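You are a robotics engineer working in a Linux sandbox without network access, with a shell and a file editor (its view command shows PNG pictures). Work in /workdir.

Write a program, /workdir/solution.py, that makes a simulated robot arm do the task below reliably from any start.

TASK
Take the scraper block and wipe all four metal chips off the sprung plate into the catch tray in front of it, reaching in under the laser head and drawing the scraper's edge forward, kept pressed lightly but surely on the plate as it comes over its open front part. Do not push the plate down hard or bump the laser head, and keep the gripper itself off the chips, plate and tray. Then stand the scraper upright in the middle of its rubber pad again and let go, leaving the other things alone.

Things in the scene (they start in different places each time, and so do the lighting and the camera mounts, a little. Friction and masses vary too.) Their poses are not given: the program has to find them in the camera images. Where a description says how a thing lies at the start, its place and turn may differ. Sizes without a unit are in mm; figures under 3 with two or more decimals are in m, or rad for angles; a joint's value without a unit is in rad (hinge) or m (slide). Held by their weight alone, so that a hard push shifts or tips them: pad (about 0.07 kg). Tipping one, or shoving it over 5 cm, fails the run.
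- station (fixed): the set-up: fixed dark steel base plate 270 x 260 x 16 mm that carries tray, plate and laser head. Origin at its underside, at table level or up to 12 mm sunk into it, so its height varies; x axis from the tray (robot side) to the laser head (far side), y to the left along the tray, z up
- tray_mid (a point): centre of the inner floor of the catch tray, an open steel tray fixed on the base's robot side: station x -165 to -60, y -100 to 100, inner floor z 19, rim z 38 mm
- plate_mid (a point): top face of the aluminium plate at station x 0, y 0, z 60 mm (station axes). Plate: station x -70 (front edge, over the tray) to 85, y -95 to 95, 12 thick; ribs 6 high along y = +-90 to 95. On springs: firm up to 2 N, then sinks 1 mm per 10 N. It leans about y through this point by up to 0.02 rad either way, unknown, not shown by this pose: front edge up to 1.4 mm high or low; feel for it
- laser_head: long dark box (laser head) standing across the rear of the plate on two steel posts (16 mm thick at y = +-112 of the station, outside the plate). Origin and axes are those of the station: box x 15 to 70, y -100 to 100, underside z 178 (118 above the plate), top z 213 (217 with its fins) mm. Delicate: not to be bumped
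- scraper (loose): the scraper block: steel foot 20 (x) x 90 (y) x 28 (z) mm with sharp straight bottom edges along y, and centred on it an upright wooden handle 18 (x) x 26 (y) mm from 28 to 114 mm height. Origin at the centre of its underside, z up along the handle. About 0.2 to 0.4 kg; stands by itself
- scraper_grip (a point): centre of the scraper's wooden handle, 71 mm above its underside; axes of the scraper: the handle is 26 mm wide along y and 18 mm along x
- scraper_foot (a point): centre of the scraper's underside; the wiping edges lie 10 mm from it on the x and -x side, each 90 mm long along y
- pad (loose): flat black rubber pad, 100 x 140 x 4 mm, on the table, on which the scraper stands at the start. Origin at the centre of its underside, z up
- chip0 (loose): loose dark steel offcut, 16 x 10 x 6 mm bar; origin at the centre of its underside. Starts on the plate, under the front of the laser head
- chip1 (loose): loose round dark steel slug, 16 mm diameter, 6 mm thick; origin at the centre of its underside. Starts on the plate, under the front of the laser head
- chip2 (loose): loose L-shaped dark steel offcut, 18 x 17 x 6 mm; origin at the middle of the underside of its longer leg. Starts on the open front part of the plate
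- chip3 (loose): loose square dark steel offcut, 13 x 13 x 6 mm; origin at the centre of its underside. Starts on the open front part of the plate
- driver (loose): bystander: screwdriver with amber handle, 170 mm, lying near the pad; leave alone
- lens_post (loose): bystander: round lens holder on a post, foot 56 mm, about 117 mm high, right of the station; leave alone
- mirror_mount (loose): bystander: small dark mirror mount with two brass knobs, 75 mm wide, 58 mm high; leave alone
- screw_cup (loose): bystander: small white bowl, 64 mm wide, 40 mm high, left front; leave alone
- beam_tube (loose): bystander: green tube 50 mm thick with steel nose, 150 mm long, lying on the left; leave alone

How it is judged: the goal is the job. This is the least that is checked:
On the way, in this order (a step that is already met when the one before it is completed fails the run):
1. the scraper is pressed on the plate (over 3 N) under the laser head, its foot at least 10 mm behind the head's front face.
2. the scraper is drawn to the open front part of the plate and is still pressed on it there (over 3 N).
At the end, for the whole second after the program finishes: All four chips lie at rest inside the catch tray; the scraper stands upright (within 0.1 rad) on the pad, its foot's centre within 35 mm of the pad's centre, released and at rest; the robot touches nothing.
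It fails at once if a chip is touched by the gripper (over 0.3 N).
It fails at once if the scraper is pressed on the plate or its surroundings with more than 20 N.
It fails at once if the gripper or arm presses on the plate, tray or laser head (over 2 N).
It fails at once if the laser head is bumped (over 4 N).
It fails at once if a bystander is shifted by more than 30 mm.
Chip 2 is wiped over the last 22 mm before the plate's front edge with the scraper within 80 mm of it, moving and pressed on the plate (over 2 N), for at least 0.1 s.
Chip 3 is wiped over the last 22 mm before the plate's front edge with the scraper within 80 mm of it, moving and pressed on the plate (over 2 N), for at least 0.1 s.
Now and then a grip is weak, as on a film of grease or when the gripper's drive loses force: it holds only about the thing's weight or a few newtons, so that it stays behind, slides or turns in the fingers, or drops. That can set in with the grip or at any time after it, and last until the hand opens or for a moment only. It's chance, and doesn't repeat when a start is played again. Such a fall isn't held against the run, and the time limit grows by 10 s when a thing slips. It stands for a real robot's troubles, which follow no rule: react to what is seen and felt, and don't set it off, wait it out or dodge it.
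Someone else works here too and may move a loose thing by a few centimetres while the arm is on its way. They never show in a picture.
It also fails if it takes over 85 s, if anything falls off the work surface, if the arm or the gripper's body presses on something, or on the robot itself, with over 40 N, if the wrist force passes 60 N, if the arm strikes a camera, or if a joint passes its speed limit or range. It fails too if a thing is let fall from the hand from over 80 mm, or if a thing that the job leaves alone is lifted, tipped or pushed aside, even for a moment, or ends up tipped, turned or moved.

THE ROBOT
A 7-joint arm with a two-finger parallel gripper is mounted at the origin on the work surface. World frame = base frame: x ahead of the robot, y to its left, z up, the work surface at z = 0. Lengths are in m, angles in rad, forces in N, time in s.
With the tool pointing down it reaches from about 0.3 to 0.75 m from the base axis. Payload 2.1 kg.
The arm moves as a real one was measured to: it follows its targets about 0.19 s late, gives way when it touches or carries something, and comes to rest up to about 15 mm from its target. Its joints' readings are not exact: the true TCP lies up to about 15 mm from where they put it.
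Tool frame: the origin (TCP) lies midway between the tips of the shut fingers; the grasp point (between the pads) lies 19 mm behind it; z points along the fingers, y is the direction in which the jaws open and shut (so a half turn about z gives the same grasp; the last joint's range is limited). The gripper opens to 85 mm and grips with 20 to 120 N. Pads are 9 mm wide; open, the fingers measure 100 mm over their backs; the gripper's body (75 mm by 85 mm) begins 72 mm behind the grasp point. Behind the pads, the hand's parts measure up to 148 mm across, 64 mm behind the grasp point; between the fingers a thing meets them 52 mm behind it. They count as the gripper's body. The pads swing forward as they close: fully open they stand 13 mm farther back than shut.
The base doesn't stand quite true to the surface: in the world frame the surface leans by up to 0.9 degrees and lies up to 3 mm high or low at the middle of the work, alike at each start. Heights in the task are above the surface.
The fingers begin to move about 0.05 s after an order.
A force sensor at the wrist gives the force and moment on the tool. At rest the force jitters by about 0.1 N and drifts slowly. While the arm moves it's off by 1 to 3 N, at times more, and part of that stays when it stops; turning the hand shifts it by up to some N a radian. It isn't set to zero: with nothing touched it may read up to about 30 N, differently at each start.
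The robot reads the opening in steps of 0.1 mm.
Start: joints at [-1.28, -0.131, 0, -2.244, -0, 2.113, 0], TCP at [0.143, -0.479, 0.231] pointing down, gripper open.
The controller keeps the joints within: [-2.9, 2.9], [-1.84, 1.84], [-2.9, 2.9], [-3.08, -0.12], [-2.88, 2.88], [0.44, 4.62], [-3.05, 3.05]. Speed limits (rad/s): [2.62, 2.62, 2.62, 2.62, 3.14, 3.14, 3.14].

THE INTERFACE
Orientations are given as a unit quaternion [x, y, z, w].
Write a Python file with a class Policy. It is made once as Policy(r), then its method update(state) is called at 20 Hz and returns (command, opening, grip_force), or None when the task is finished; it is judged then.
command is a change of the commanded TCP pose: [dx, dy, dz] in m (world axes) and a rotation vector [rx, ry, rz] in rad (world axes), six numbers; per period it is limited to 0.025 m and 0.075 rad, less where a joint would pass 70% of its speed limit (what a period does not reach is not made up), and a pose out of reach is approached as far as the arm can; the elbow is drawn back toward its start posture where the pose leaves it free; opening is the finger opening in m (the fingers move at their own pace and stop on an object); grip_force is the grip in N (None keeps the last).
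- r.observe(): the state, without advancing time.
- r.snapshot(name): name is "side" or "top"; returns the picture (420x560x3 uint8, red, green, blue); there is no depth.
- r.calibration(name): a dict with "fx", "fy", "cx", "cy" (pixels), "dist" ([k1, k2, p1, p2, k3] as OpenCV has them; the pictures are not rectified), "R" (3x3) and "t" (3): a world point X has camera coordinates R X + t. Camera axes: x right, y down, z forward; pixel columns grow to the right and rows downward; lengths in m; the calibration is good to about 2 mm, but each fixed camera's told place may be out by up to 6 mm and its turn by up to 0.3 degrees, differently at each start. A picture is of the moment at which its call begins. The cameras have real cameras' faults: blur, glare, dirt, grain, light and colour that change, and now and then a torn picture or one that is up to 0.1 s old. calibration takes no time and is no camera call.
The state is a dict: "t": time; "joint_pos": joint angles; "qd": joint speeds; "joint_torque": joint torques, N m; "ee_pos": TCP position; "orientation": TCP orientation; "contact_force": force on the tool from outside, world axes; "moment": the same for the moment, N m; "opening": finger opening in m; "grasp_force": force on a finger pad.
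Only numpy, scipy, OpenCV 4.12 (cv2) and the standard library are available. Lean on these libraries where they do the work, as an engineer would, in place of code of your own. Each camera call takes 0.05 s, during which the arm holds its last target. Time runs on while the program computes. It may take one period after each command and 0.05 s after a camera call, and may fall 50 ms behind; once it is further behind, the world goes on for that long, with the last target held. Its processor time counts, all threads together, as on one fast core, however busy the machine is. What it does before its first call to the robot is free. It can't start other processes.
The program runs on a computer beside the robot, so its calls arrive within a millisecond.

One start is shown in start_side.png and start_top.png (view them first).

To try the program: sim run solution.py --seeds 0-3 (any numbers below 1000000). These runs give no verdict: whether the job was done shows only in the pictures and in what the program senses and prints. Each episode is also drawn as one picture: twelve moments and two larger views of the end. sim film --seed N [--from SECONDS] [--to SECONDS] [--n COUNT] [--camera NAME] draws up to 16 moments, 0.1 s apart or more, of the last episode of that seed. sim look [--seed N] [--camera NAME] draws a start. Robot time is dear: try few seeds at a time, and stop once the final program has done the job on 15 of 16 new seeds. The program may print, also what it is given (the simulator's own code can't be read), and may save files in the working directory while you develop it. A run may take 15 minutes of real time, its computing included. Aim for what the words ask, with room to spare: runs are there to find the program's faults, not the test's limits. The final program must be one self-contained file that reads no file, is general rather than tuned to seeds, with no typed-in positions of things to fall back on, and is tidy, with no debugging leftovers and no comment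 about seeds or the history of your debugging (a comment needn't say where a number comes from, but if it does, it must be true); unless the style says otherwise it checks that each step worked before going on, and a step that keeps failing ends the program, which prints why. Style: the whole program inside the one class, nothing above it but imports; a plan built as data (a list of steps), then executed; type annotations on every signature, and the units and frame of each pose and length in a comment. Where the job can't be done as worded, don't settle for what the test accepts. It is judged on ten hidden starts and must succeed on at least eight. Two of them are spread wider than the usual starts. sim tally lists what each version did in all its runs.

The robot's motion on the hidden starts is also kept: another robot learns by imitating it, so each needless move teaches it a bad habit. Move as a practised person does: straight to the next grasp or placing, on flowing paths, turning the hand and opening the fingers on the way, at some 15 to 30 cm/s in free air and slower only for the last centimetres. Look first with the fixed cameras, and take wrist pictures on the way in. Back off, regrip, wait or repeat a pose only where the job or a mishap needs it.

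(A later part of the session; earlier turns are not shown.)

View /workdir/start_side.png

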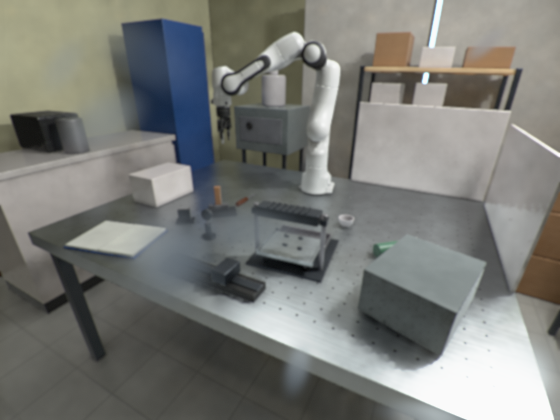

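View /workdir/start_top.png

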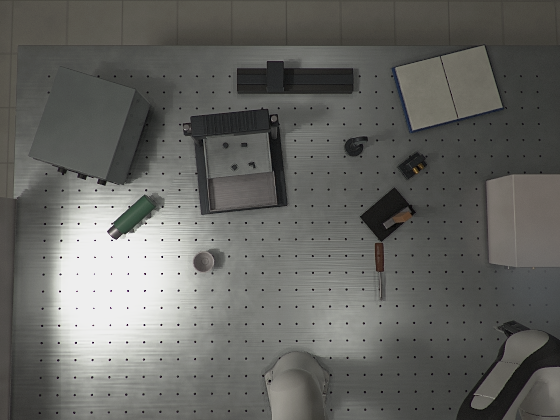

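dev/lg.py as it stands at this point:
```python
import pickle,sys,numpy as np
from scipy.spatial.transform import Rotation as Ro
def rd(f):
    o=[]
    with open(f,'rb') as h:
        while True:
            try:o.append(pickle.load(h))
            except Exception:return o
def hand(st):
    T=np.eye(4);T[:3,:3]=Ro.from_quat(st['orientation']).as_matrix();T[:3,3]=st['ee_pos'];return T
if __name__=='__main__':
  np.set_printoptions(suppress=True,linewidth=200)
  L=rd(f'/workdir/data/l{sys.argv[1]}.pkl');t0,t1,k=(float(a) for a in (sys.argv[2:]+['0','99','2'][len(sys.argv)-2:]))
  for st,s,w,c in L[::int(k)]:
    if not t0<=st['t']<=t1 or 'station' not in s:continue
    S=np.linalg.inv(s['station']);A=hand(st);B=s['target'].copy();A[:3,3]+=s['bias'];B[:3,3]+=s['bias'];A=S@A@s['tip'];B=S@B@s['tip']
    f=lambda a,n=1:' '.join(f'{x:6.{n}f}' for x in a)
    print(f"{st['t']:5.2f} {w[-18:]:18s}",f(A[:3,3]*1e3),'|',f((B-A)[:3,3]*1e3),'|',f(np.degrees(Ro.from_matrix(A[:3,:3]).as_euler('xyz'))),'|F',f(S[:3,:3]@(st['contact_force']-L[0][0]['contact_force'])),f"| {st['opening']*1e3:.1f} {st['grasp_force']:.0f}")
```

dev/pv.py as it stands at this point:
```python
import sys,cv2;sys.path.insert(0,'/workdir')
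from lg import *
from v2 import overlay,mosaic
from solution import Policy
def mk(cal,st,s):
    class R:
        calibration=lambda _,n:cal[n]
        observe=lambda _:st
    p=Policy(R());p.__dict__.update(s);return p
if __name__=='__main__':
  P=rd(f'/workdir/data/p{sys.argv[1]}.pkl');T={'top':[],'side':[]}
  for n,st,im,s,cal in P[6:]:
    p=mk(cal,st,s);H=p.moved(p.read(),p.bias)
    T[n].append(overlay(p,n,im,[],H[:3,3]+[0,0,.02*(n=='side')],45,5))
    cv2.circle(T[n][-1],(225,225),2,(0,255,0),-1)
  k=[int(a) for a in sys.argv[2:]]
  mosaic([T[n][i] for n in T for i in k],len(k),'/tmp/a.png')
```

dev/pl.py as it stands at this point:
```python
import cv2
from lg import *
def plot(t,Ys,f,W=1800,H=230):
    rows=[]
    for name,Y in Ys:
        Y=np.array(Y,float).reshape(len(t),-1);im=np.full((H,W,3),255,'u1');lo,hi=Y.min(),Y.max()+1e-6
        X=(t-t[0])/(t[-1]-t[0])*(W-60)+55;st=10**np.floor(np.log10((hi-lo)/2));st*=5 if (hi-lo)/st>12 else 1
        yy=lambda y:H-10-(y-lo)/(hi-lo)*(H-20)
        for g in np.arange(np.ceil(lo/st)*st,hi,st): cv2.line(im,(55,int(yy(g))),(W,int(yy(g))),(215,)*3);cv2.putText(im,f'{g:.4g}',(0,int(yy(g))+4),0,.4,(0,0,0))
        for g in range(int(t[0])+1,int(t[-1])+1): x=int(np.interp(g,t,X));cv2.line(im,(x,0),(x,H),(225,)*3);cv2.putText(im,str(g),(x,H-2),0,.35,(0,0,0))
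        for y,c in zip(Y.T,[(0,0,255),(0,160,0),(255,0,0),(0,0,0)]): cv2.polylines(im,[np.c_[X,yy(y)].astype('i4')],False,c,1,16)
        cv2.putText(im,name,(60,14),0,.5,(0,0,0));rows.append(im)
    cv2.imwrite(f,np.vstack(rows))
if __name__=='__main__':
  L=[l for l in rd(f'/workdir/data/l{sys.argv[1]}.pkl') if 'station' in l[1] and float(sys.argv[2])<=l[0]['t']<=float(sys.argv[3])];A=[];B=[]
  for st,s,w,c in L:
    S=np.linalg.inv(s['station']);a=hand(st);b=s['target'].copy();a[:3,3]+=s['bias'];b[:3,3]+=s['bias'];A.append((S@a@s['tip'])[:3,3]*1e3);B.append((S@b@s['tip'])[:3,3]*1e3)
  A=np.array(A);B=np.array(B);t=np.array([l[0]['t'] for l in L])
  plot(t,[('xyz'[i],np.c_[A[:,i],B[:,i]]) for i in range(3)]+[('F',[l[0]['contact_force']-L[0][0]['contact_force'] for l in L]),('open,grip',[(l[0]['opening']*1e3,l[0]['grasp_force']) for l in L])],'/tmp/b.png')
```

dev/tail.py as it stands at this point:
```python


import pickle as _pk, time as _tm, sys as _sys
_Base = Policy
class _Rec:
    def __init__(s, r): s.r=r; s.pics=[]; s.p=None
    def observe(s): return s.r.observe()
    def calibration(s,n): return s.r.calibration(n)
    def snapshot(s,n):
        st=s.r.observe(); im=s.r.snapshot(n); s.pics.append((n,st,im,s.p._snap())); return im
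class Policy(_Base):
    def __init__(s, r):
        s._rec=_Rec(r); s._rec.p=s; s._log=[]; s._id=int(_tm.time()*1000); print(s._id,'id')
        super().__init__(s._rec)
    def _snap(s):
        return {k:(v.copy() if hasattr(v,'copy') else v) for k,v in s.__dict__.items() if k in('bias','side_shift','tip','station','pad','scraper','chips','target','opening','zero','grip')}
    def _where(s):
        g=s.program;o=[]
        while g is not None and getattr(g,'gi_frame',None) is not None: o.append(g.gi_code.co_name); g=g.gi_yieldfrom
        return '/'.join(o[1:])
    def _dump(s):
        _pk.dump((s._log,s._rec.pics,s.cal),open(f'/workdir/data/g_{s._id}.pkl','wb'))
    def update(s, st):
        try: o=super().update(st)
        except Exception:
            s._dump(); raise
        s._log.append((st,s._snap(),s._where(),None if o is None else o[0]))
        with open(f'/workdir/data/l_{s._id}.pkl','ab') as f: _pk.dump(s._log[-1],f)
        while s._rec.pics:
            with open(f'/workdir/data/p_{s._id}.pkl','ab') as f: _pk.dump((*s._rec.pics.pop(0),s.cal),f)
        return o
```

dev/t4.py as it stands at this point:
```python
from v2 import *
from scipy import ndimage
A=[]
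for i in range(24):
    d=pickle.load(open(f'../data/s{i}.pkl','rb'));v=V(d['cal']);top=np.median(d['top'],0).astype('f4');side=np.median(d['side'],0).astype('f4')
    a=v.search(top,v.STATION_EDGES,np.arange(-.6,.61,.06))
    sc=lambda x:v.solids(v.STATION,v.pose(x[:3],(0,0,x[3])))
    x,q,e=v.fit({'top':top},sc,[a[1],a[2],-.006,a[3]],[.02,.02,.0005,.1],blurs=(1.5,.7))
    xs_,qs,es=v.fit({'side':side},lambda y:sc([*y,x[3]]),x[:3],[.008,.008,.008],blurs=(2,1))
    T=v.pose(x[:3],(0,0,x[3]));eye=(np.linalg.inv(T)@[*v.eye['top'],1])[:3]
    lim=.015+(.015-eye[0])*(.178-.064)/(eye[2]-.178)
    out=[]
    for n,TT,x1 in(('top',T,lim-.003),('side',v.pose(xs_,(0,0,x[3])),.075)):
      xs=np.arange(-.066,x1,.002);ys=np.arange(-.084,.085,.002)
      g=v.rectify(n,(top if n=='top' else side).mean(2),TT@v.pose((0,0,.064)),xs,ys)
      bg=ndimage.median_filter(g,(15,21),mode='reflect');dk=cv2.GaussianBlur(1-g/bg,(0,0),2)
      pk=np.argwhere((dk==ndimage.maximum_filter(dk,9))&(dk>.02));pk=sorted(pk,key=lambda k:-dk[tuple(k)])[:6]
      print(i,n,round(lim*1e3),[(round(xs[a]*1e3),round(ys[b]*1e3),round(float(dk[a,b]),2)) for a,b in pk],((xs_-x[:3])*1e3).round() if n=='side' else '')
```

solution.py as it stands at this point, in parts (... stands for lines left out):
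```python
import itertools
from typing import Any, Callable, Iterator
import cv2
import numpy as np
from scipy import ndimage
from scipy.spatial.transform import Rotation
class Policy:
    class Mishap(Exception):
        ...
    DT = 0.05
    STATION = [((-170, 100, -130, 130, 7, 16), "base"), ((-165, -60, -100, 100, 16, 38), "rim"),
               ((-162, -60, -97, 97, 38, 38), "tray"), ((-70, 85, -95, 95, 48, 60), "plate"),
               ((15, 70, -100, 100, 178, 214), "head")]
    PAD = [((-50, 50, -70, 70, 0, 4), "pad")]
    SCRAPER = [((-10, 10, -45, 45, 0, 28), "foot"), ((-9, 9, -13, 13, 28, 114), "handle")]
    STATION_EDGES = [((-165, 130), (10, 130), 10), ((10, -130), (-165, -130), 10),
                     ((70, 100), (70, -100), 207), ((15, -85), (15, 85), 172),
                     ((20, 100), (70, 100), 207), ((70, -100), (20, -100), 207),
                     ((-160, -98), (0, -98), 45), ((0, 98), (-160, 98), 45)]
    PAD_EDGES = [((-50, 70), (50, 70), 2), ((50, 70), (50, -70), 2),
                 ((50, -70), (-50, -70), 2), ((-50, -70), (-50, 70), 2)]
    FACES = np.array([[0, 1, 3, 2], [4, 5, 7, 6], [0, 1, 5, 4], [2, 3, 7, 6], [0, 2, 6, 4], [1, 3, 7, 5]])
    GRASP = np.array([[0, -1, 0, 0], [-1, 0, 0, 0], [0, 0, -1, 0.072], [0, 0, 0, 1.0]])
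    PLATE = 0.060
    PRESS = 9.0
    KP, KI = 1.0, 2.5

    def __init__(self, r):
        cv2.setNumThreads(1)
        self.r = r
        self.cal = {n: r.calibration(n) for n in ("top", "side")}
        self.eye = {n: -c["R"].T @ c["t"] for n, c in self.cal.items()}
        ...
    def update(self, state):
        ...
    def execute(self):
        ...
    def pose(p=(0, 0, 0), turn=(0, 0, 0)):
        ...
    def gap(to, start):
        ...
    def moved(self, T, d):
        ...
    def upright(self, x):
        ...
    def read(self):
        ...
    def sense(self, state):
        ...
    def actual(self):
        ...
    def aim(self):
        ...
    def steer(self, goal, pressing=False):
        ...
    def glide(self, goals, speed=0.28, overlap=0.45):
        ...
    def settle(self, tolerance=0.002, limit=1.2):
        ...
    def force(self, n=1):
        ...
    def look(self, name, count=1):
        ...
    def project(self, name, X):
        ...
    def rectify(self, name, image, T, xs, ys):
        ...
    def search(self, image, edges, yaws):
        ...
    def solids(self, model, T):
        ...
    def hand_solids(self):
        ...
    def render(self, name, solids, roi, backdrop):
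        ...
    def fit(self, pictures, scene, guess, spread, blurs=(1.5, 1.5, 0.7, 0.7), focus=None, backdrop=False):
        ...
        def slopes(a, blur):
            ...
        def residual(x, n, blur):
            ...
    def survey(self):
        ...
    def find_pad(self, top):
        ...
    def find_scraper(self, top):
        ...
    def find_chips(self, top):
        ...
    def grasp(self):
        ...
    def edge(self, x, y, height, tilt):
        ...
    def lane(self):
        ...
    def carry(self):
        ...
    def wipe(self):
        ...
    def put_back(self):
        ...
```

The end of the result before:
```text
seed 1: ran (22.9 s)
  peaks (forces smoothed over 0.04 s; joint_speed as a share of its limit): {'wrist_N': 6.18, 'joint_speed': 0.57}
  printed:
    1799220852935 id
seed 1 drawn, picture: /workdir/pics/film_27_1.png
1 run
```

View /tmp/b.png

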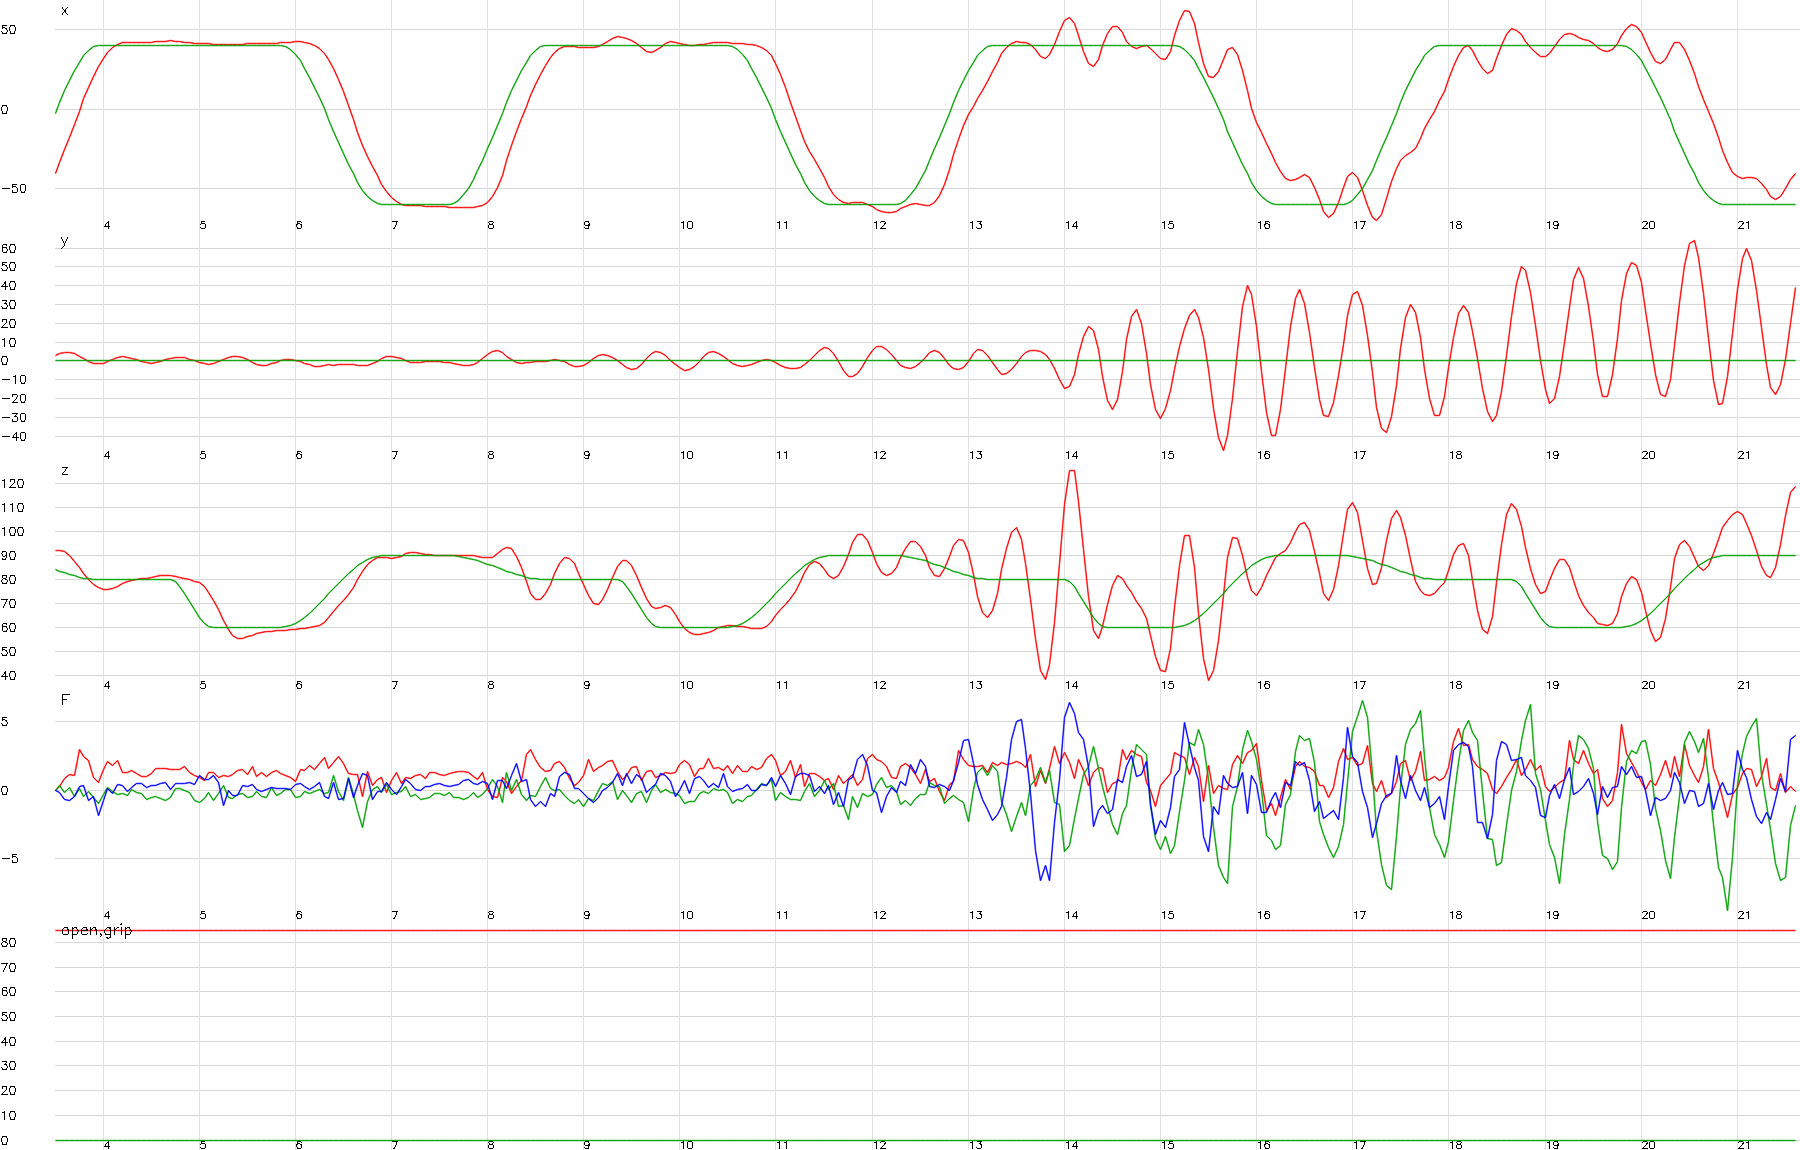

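```bash
cd /workdir; sed -i 's/KP, KI = 1.0, 2.5/KP, KI = 0.6, 1.8/' solution.py; python3 - <<'E'
s=open('solution.py').read()
t='''
_B=Policy
class Policy(_B):
    def execute(s):
        s.survey();s.opening=.06
        g=s.scraper@s.GRASP
        for i,c in enumerate(s.glide([s.moved(g,(0,0,.065))])):
            yield c
            if i%8==7: s.look('top')
        yield from s.settle(.004)
        s.look('top');s.look('side')
        yield s.steer(s.aim())
'''
open('dev/rec.py','w').write(s+t+open('dev/tail.py').read())
E
bash dev/go2.sh 8-11 | grep ran;bash dev/go2.sh 14-23 | grep ran
cd dev; cat > t6.py <<'E'
from pv import *
T=[];U=[]
for i in [8,9,10,11,*range(14,24)]:
    P=rd(f'../data/p{i}.pkl')
    for n,st,im,s,cal in P[-2:]:
        p=mk(cal,st,s);H=p.read()
        so=[(c@H[:3,:3].T+H[:3,3],l) for c,l in p.hand_solids()]
        (T if n=='top' else U).append(overlay(p,n,im,so if n=='top' else [],H[:3,3]+[0,0,.06 if n=='top' else .03],45,4))
mosaic(T,5,'/tmp/a.png');mosaic(U,5,'/tmp/b.png')
T=[]
for i in [8,9,10,11,*range(14,24)]:
    P=rd(f'../data/p{i}.pkl');r=[P[0]]+P[6:-1];r=(r+[r[-1]]*3)[:7]
    T+=[overlay(mk(x[4],x[1],P[-1][3]),'top',x[2],[],P[-1][3]['scraper'][:3,3],60,1) for x in r]
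mosaic(T,14,'/tmp/c.png')
E
python3 t6.py
```

View /tmp/a.png

View /tmp/b.png

View /tmp/c.png

```text
seed 8: ran (4.56 s, 0.51 s of it while the program computed)
seed 9: ran (4.83 s, 0.42 s of it while the program computed)
seed 10: ran (4.99 s, 0.44 s of it while the program computed)
seed 11: ran (4.06 s, 0.41 s of it while the program computed)
seed 14: ran (4.73 s, 0.48 s of it while the program computed)
seed 15: ran (4.94 s, 0.44 s of it while the program computed)
seed 16: ran (4.58 s, 0.47 s of it while the program computed)
seed 17: ran (4.15 s, 0.45 s of it while the program computed)
seed 18: ran (4.89 s, 0.39 s of it while the program computed)
seed 19: ran (4.97 s, 0.47 s of it while the program computed)
seed 20: ran (4.15 s, 0.4 s of it while the program computed)
seed 21: ran (5.13 s, 0.48 s of it while the program computed)
seed 22: ran (4.65 s, 0.45 s of it while the program computed)
seed 23: ran (4.99 s, 0.54 s of it while the program computed)
Traceback (most recent call last):
  File "/workdir/dev/t6.py", line 6, in <module>
    p=mk(cal,st,s);H=p.read()
  File "/workdir/dev/pv.py", line 9, in mk
    p=Policy(R());p.__dict__.update(s);return p
  File "/workdir/solution.py", line 36, in __init__
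    self.eye = {n: -c["R"].T @ c["t"] for n, c in self.cal.items()}
                    ~^^^^^
KeyError: 'R'
```

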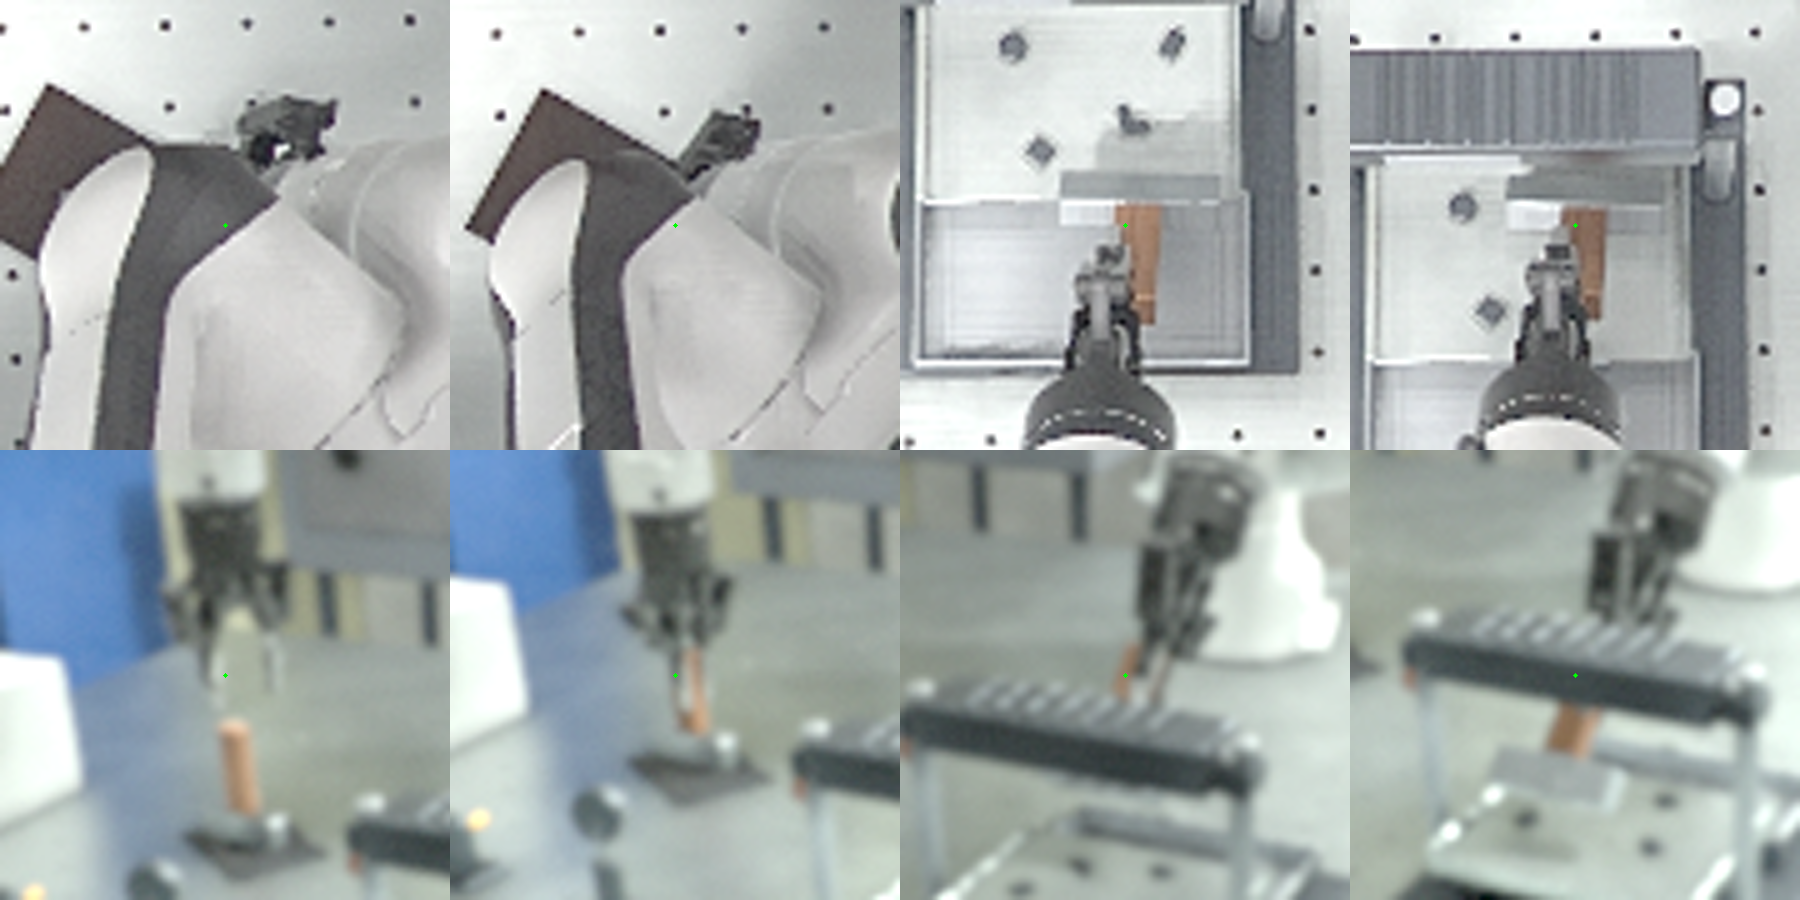

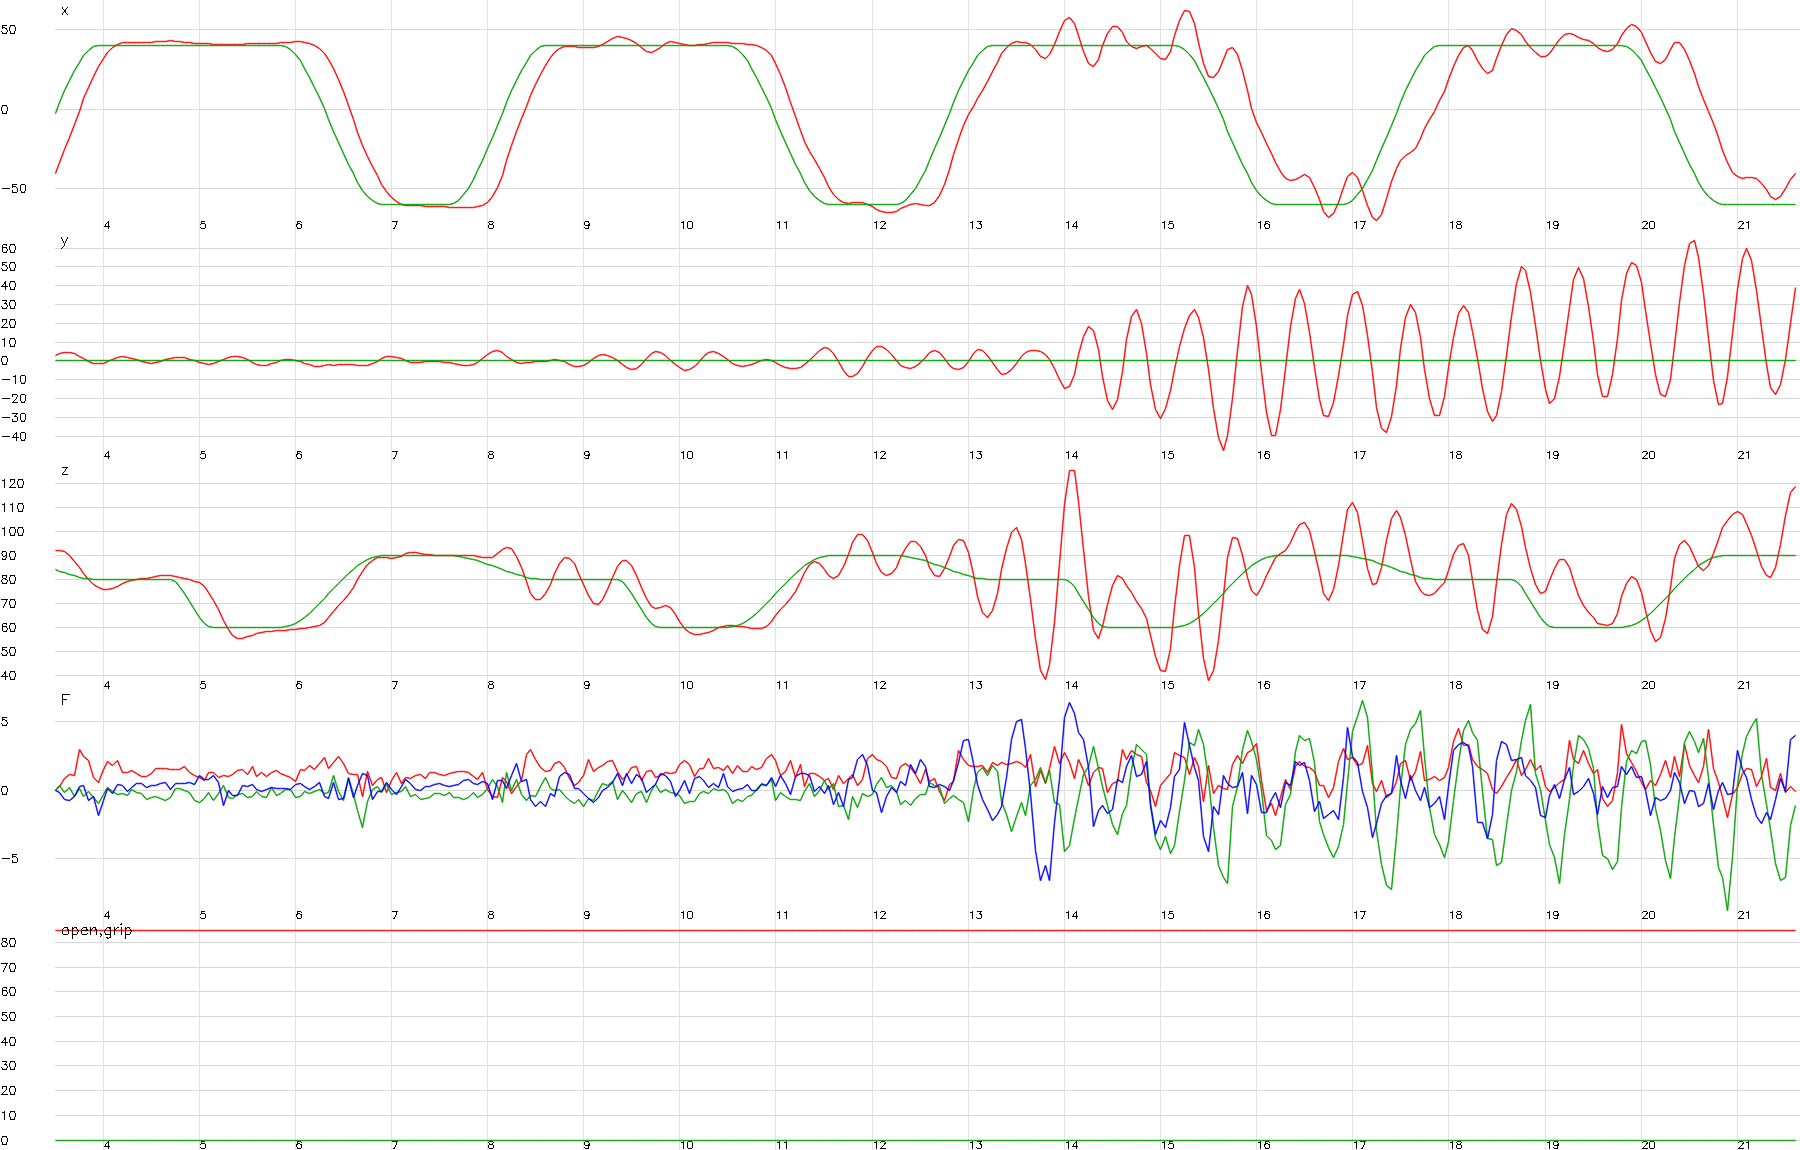

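```text
The path /tmp/c.png does not exist. Please provide a valid path.
```

```bash
cd /workdir/dev; python3 -c "
from lg import *
for i in (8,9,10,11,14,15,16,17,18,19,20,21,22,23):
  P=rd(f'../data/p{i}.pkl');print(i,len(P),[{n:list(c) for n,c in x[4].items()} for x in P[-1:]])
"; cat /tmp/log | head -20
```

```text
8 13 [{'top': ['fx', 'fy', 'cx', 'cy', 'dist', 'R', 't'], 'side': ['fx', 'fy', 'cx', 'cy', 'dist', 'R', 't']}]
9 4 [{'top': ['fx', 'fy', 'cx', 'cy', 'dist', 'R', 't'], 'side': [b'\xba\xa8ea\xfb\xdc\xd8\xbf\xa0JX6rG:\xc0\x89J,\xe5*&\xe2\xbf\t\xe3u\r$\xdf6@P%\t\xb28\x97\xe5?\xc6\xce^\xc2\xf7>\x02@^\x00\x84z\xf9Z\x80\xbf', (1, (7,), dtype('float64'), False, b'\xba\xa8ea\xfb\xdc\xd8\xbf\xa0JX6rG:\xc0\x89J,\xe5*&\xe2\xbf\t\xe3u\r$\xdf6@P%\t\xb28\x97\xe5?\xc6\xce^\xc2\xf7>\x02@^\x00\x84z\xf9Z\x80\xbf'), 'ee_pos', (0,), (<class 'numpy.ndarray'>, (0,), b'b'), 't']}]
seed 14: ran (4.73 s, 0.48 s of it while the program computed)
  peaks (forces smoothed over 0.04 s; joint_speed as a share of its limit): {'wrist_N': 0.99, 'joint_speed': 0.16}
  printed:
    1799220904462 id
seed 15: ran (4.94 s, 0.44 s of it while the program computed)
  peaks (forces smoothed over 0.04 s; joint_speed as a share of its limit): {'wrist_N': 1.03, 'joint_speed': 0.24}
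  printed:
    1799220904435 id
seed 16: ran (4.58 s, 0.47 s of it while the program computed)
  peaks (forces smoothed over 0.04 s; joint_speed as a share of its limit): {'wrist_N': 1.01, 'joint_speed': 0.17}
  printed:
    1799220904519 id
seed 17: ran (4.15 s, 0.45 s of it while the program computed)
  peaks (forces smoothed over 0.04 s; joint_speed as a share of its limit): {'wrist_N': 1.13, 'joint_speed': 0.26}
  printed:
    1799220904443 id
seed 18: ran (4.89 s, 0.39 s of it while the program computed)
  peaks (forces smoothed over 0.04 s; joint_speed as a share of its limit): {'wrist_N': 1.1, 'joint_speed': 0.14}
  printed:
    1799220911842 id
Traceback (most recent call last):
  File "<string>", line 4, in <module>
    P=rd(f'../data/p{i}.pkl');print(i,len(P),[{n:list(c) for n,c in x[4].items()} for x in P[-1:]])
  File "/workdir/dev/lg.py", line 5, in rd
    with open(f,'rb') as h:
         ~~~~^^^^^^^^
FileNotFoundError: [Errno 2] No such file or directory: '../data/p10.pkl'
```

```bash
cd /workdir/dev; sed -i 's/int(_tm.time()\*1000)/10**12+int.from_bytes(__import__("os").urandom(4),"big")/' tail.py; rm ../data/[pl]9.pkl; sed -i 's/8,9,10,11/8,11/g' t6.py; python3 t6.py
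```

View /tmp/a.png

View /tmp/b.png

View /tmp/c.png

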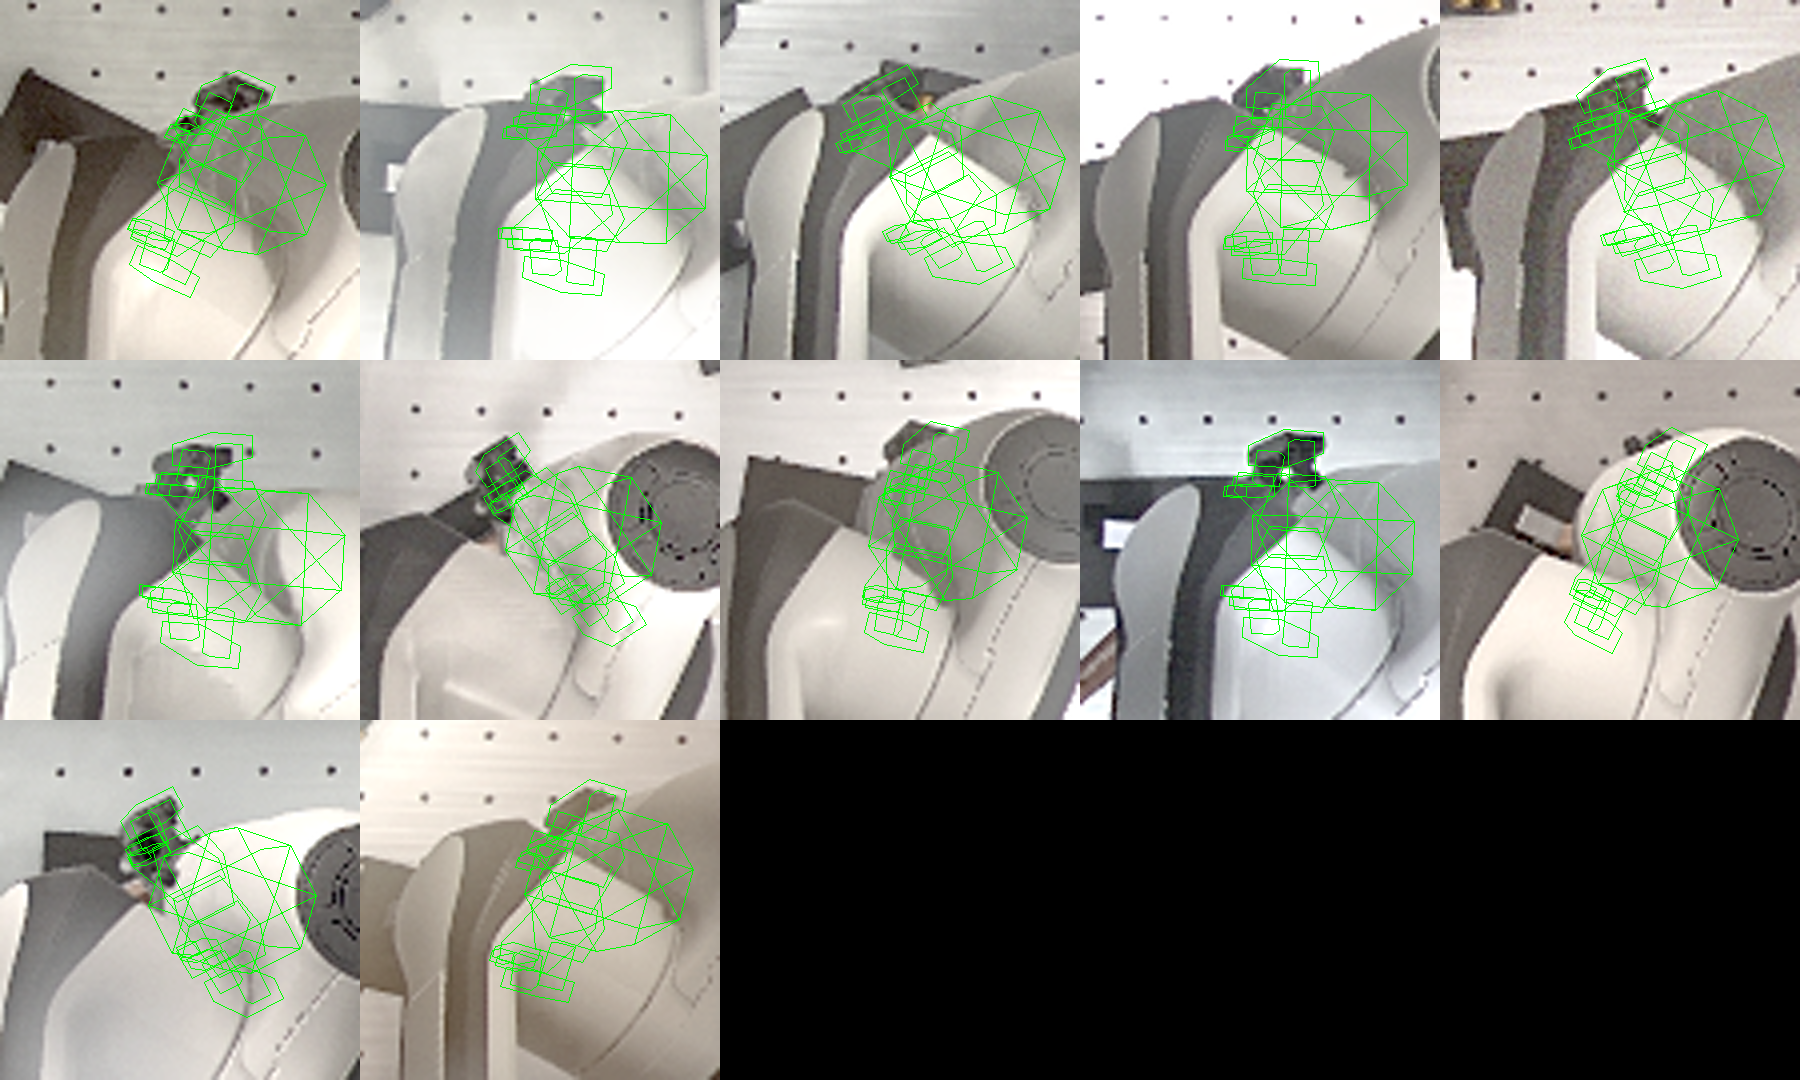

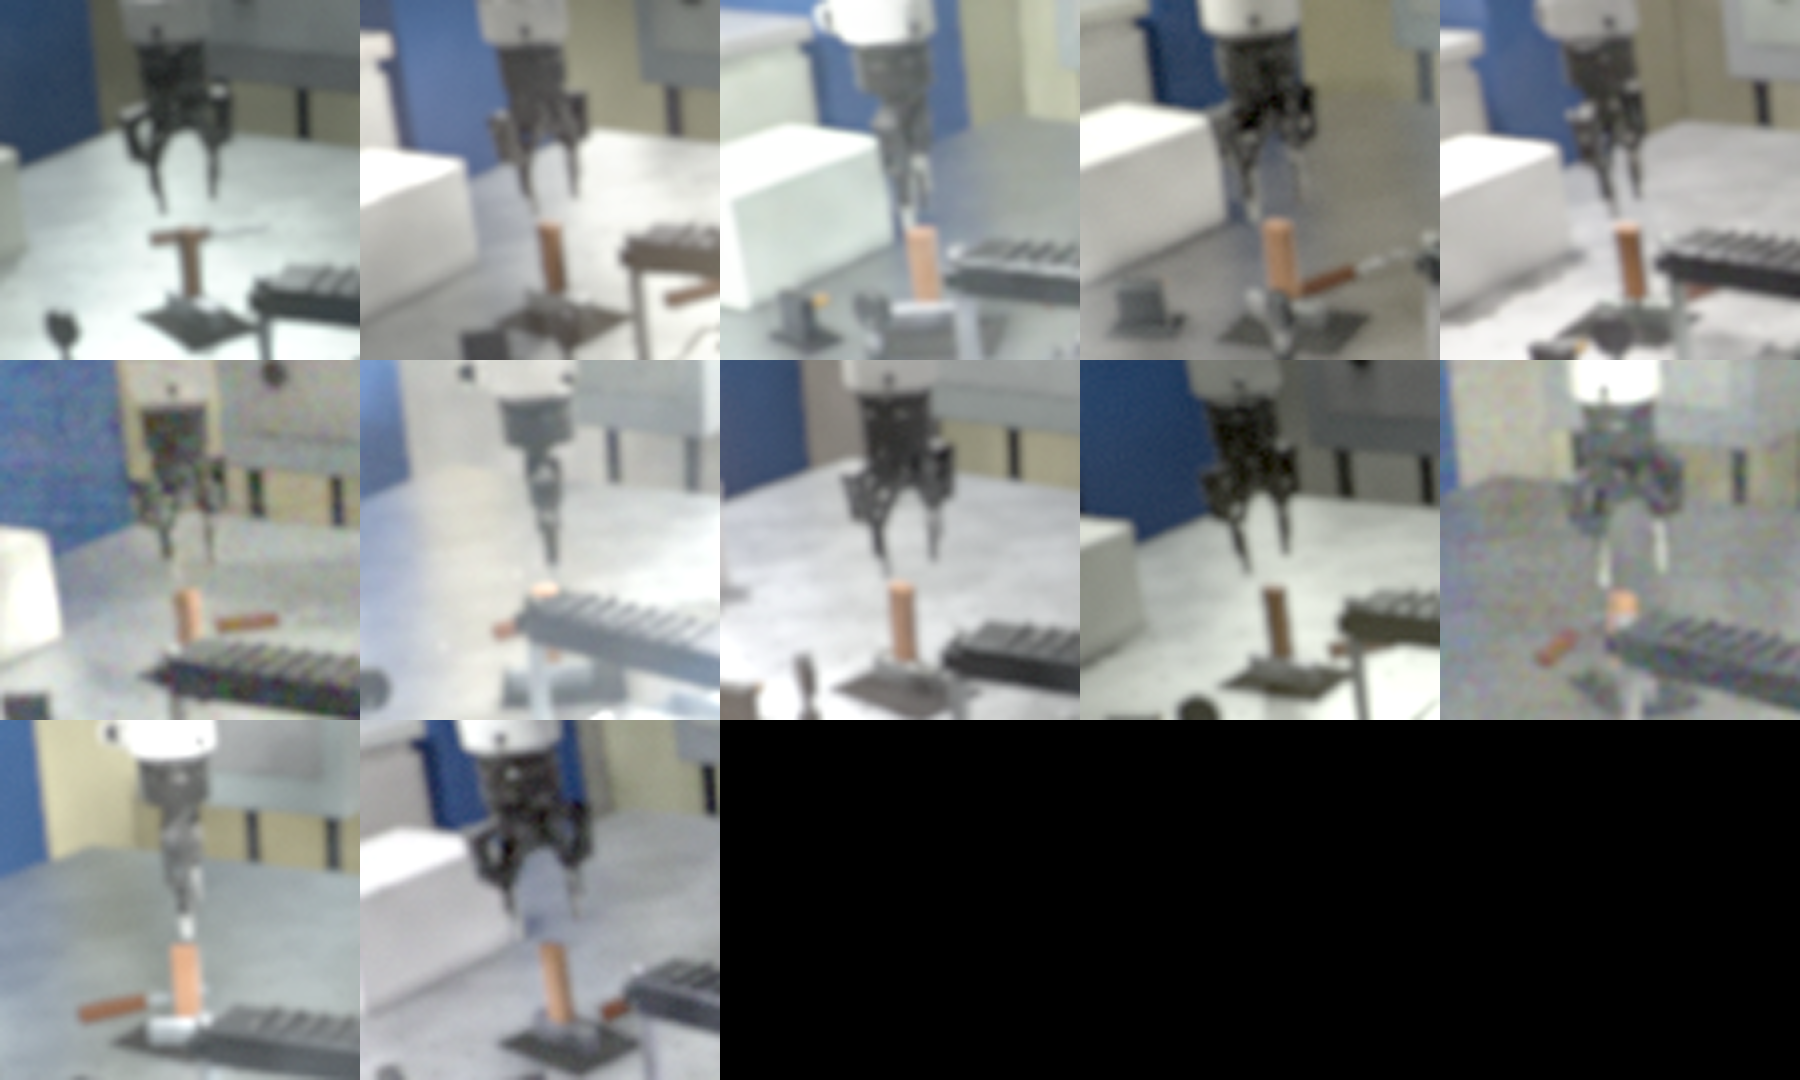

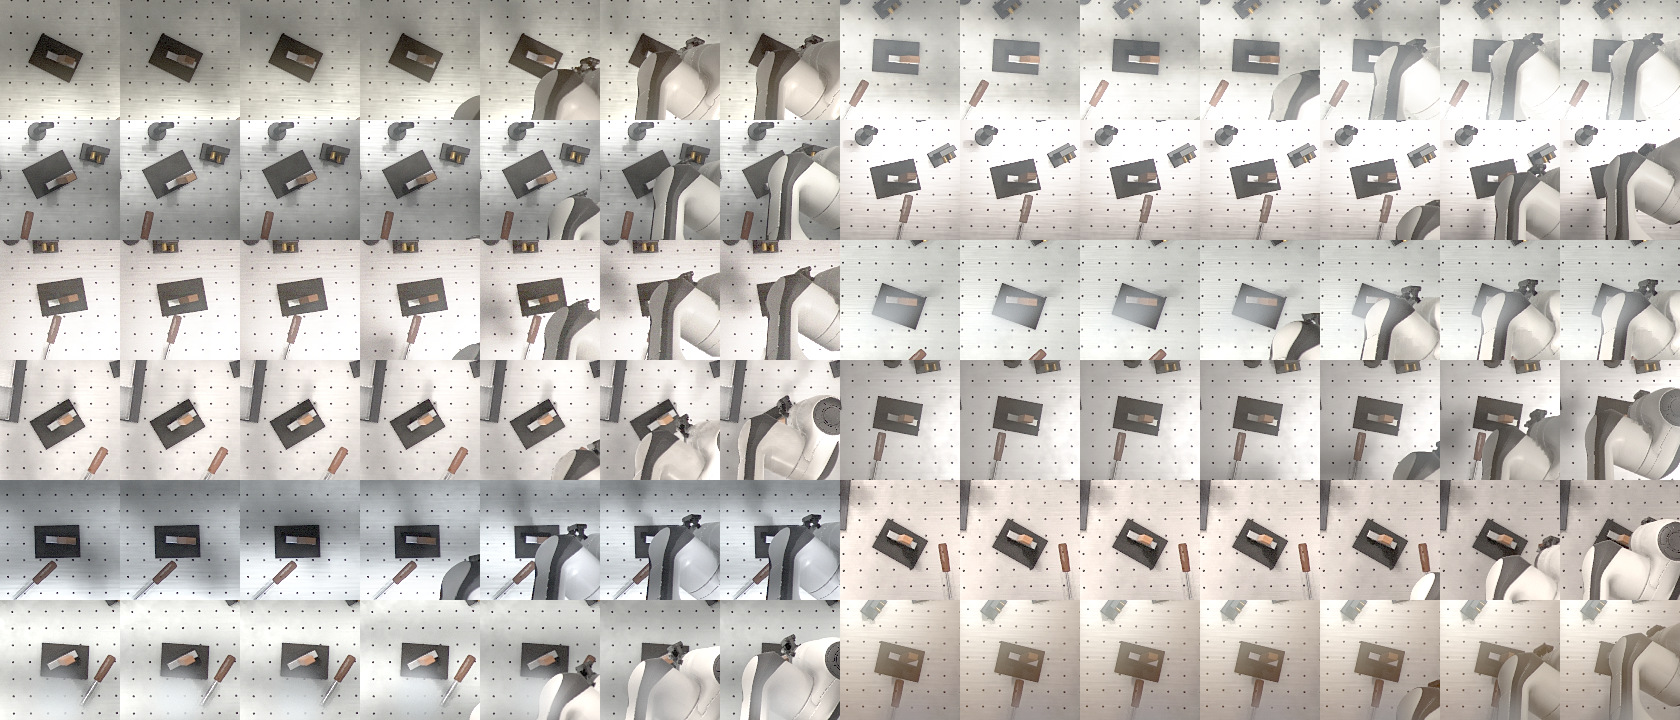

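```bash
cd /workdir/dev; cat > t7.py <<'E'
from pv import *
T=[]
for i in range(24):
    d=pickle.load(open(f'../data/s{i}.pkl','rb'));p=mk(d['cal'],d['st'],{});H=p.read()
    so=[(c@H[:3,:3].T+H[:3,3],l) for c,l in p.hand_solids()]
    T.append(overlay(p,'top',np.median(d['top'],0),so[:-4:2][3:6]+so[1:-4:2][3:6] if i%4==0 else [],H[:3,3]+[0.05,0,.06],30,5))
mosaic(T,6,'/tmp/a.png')
E
python3 t7.py
```

View /tmp/a.png

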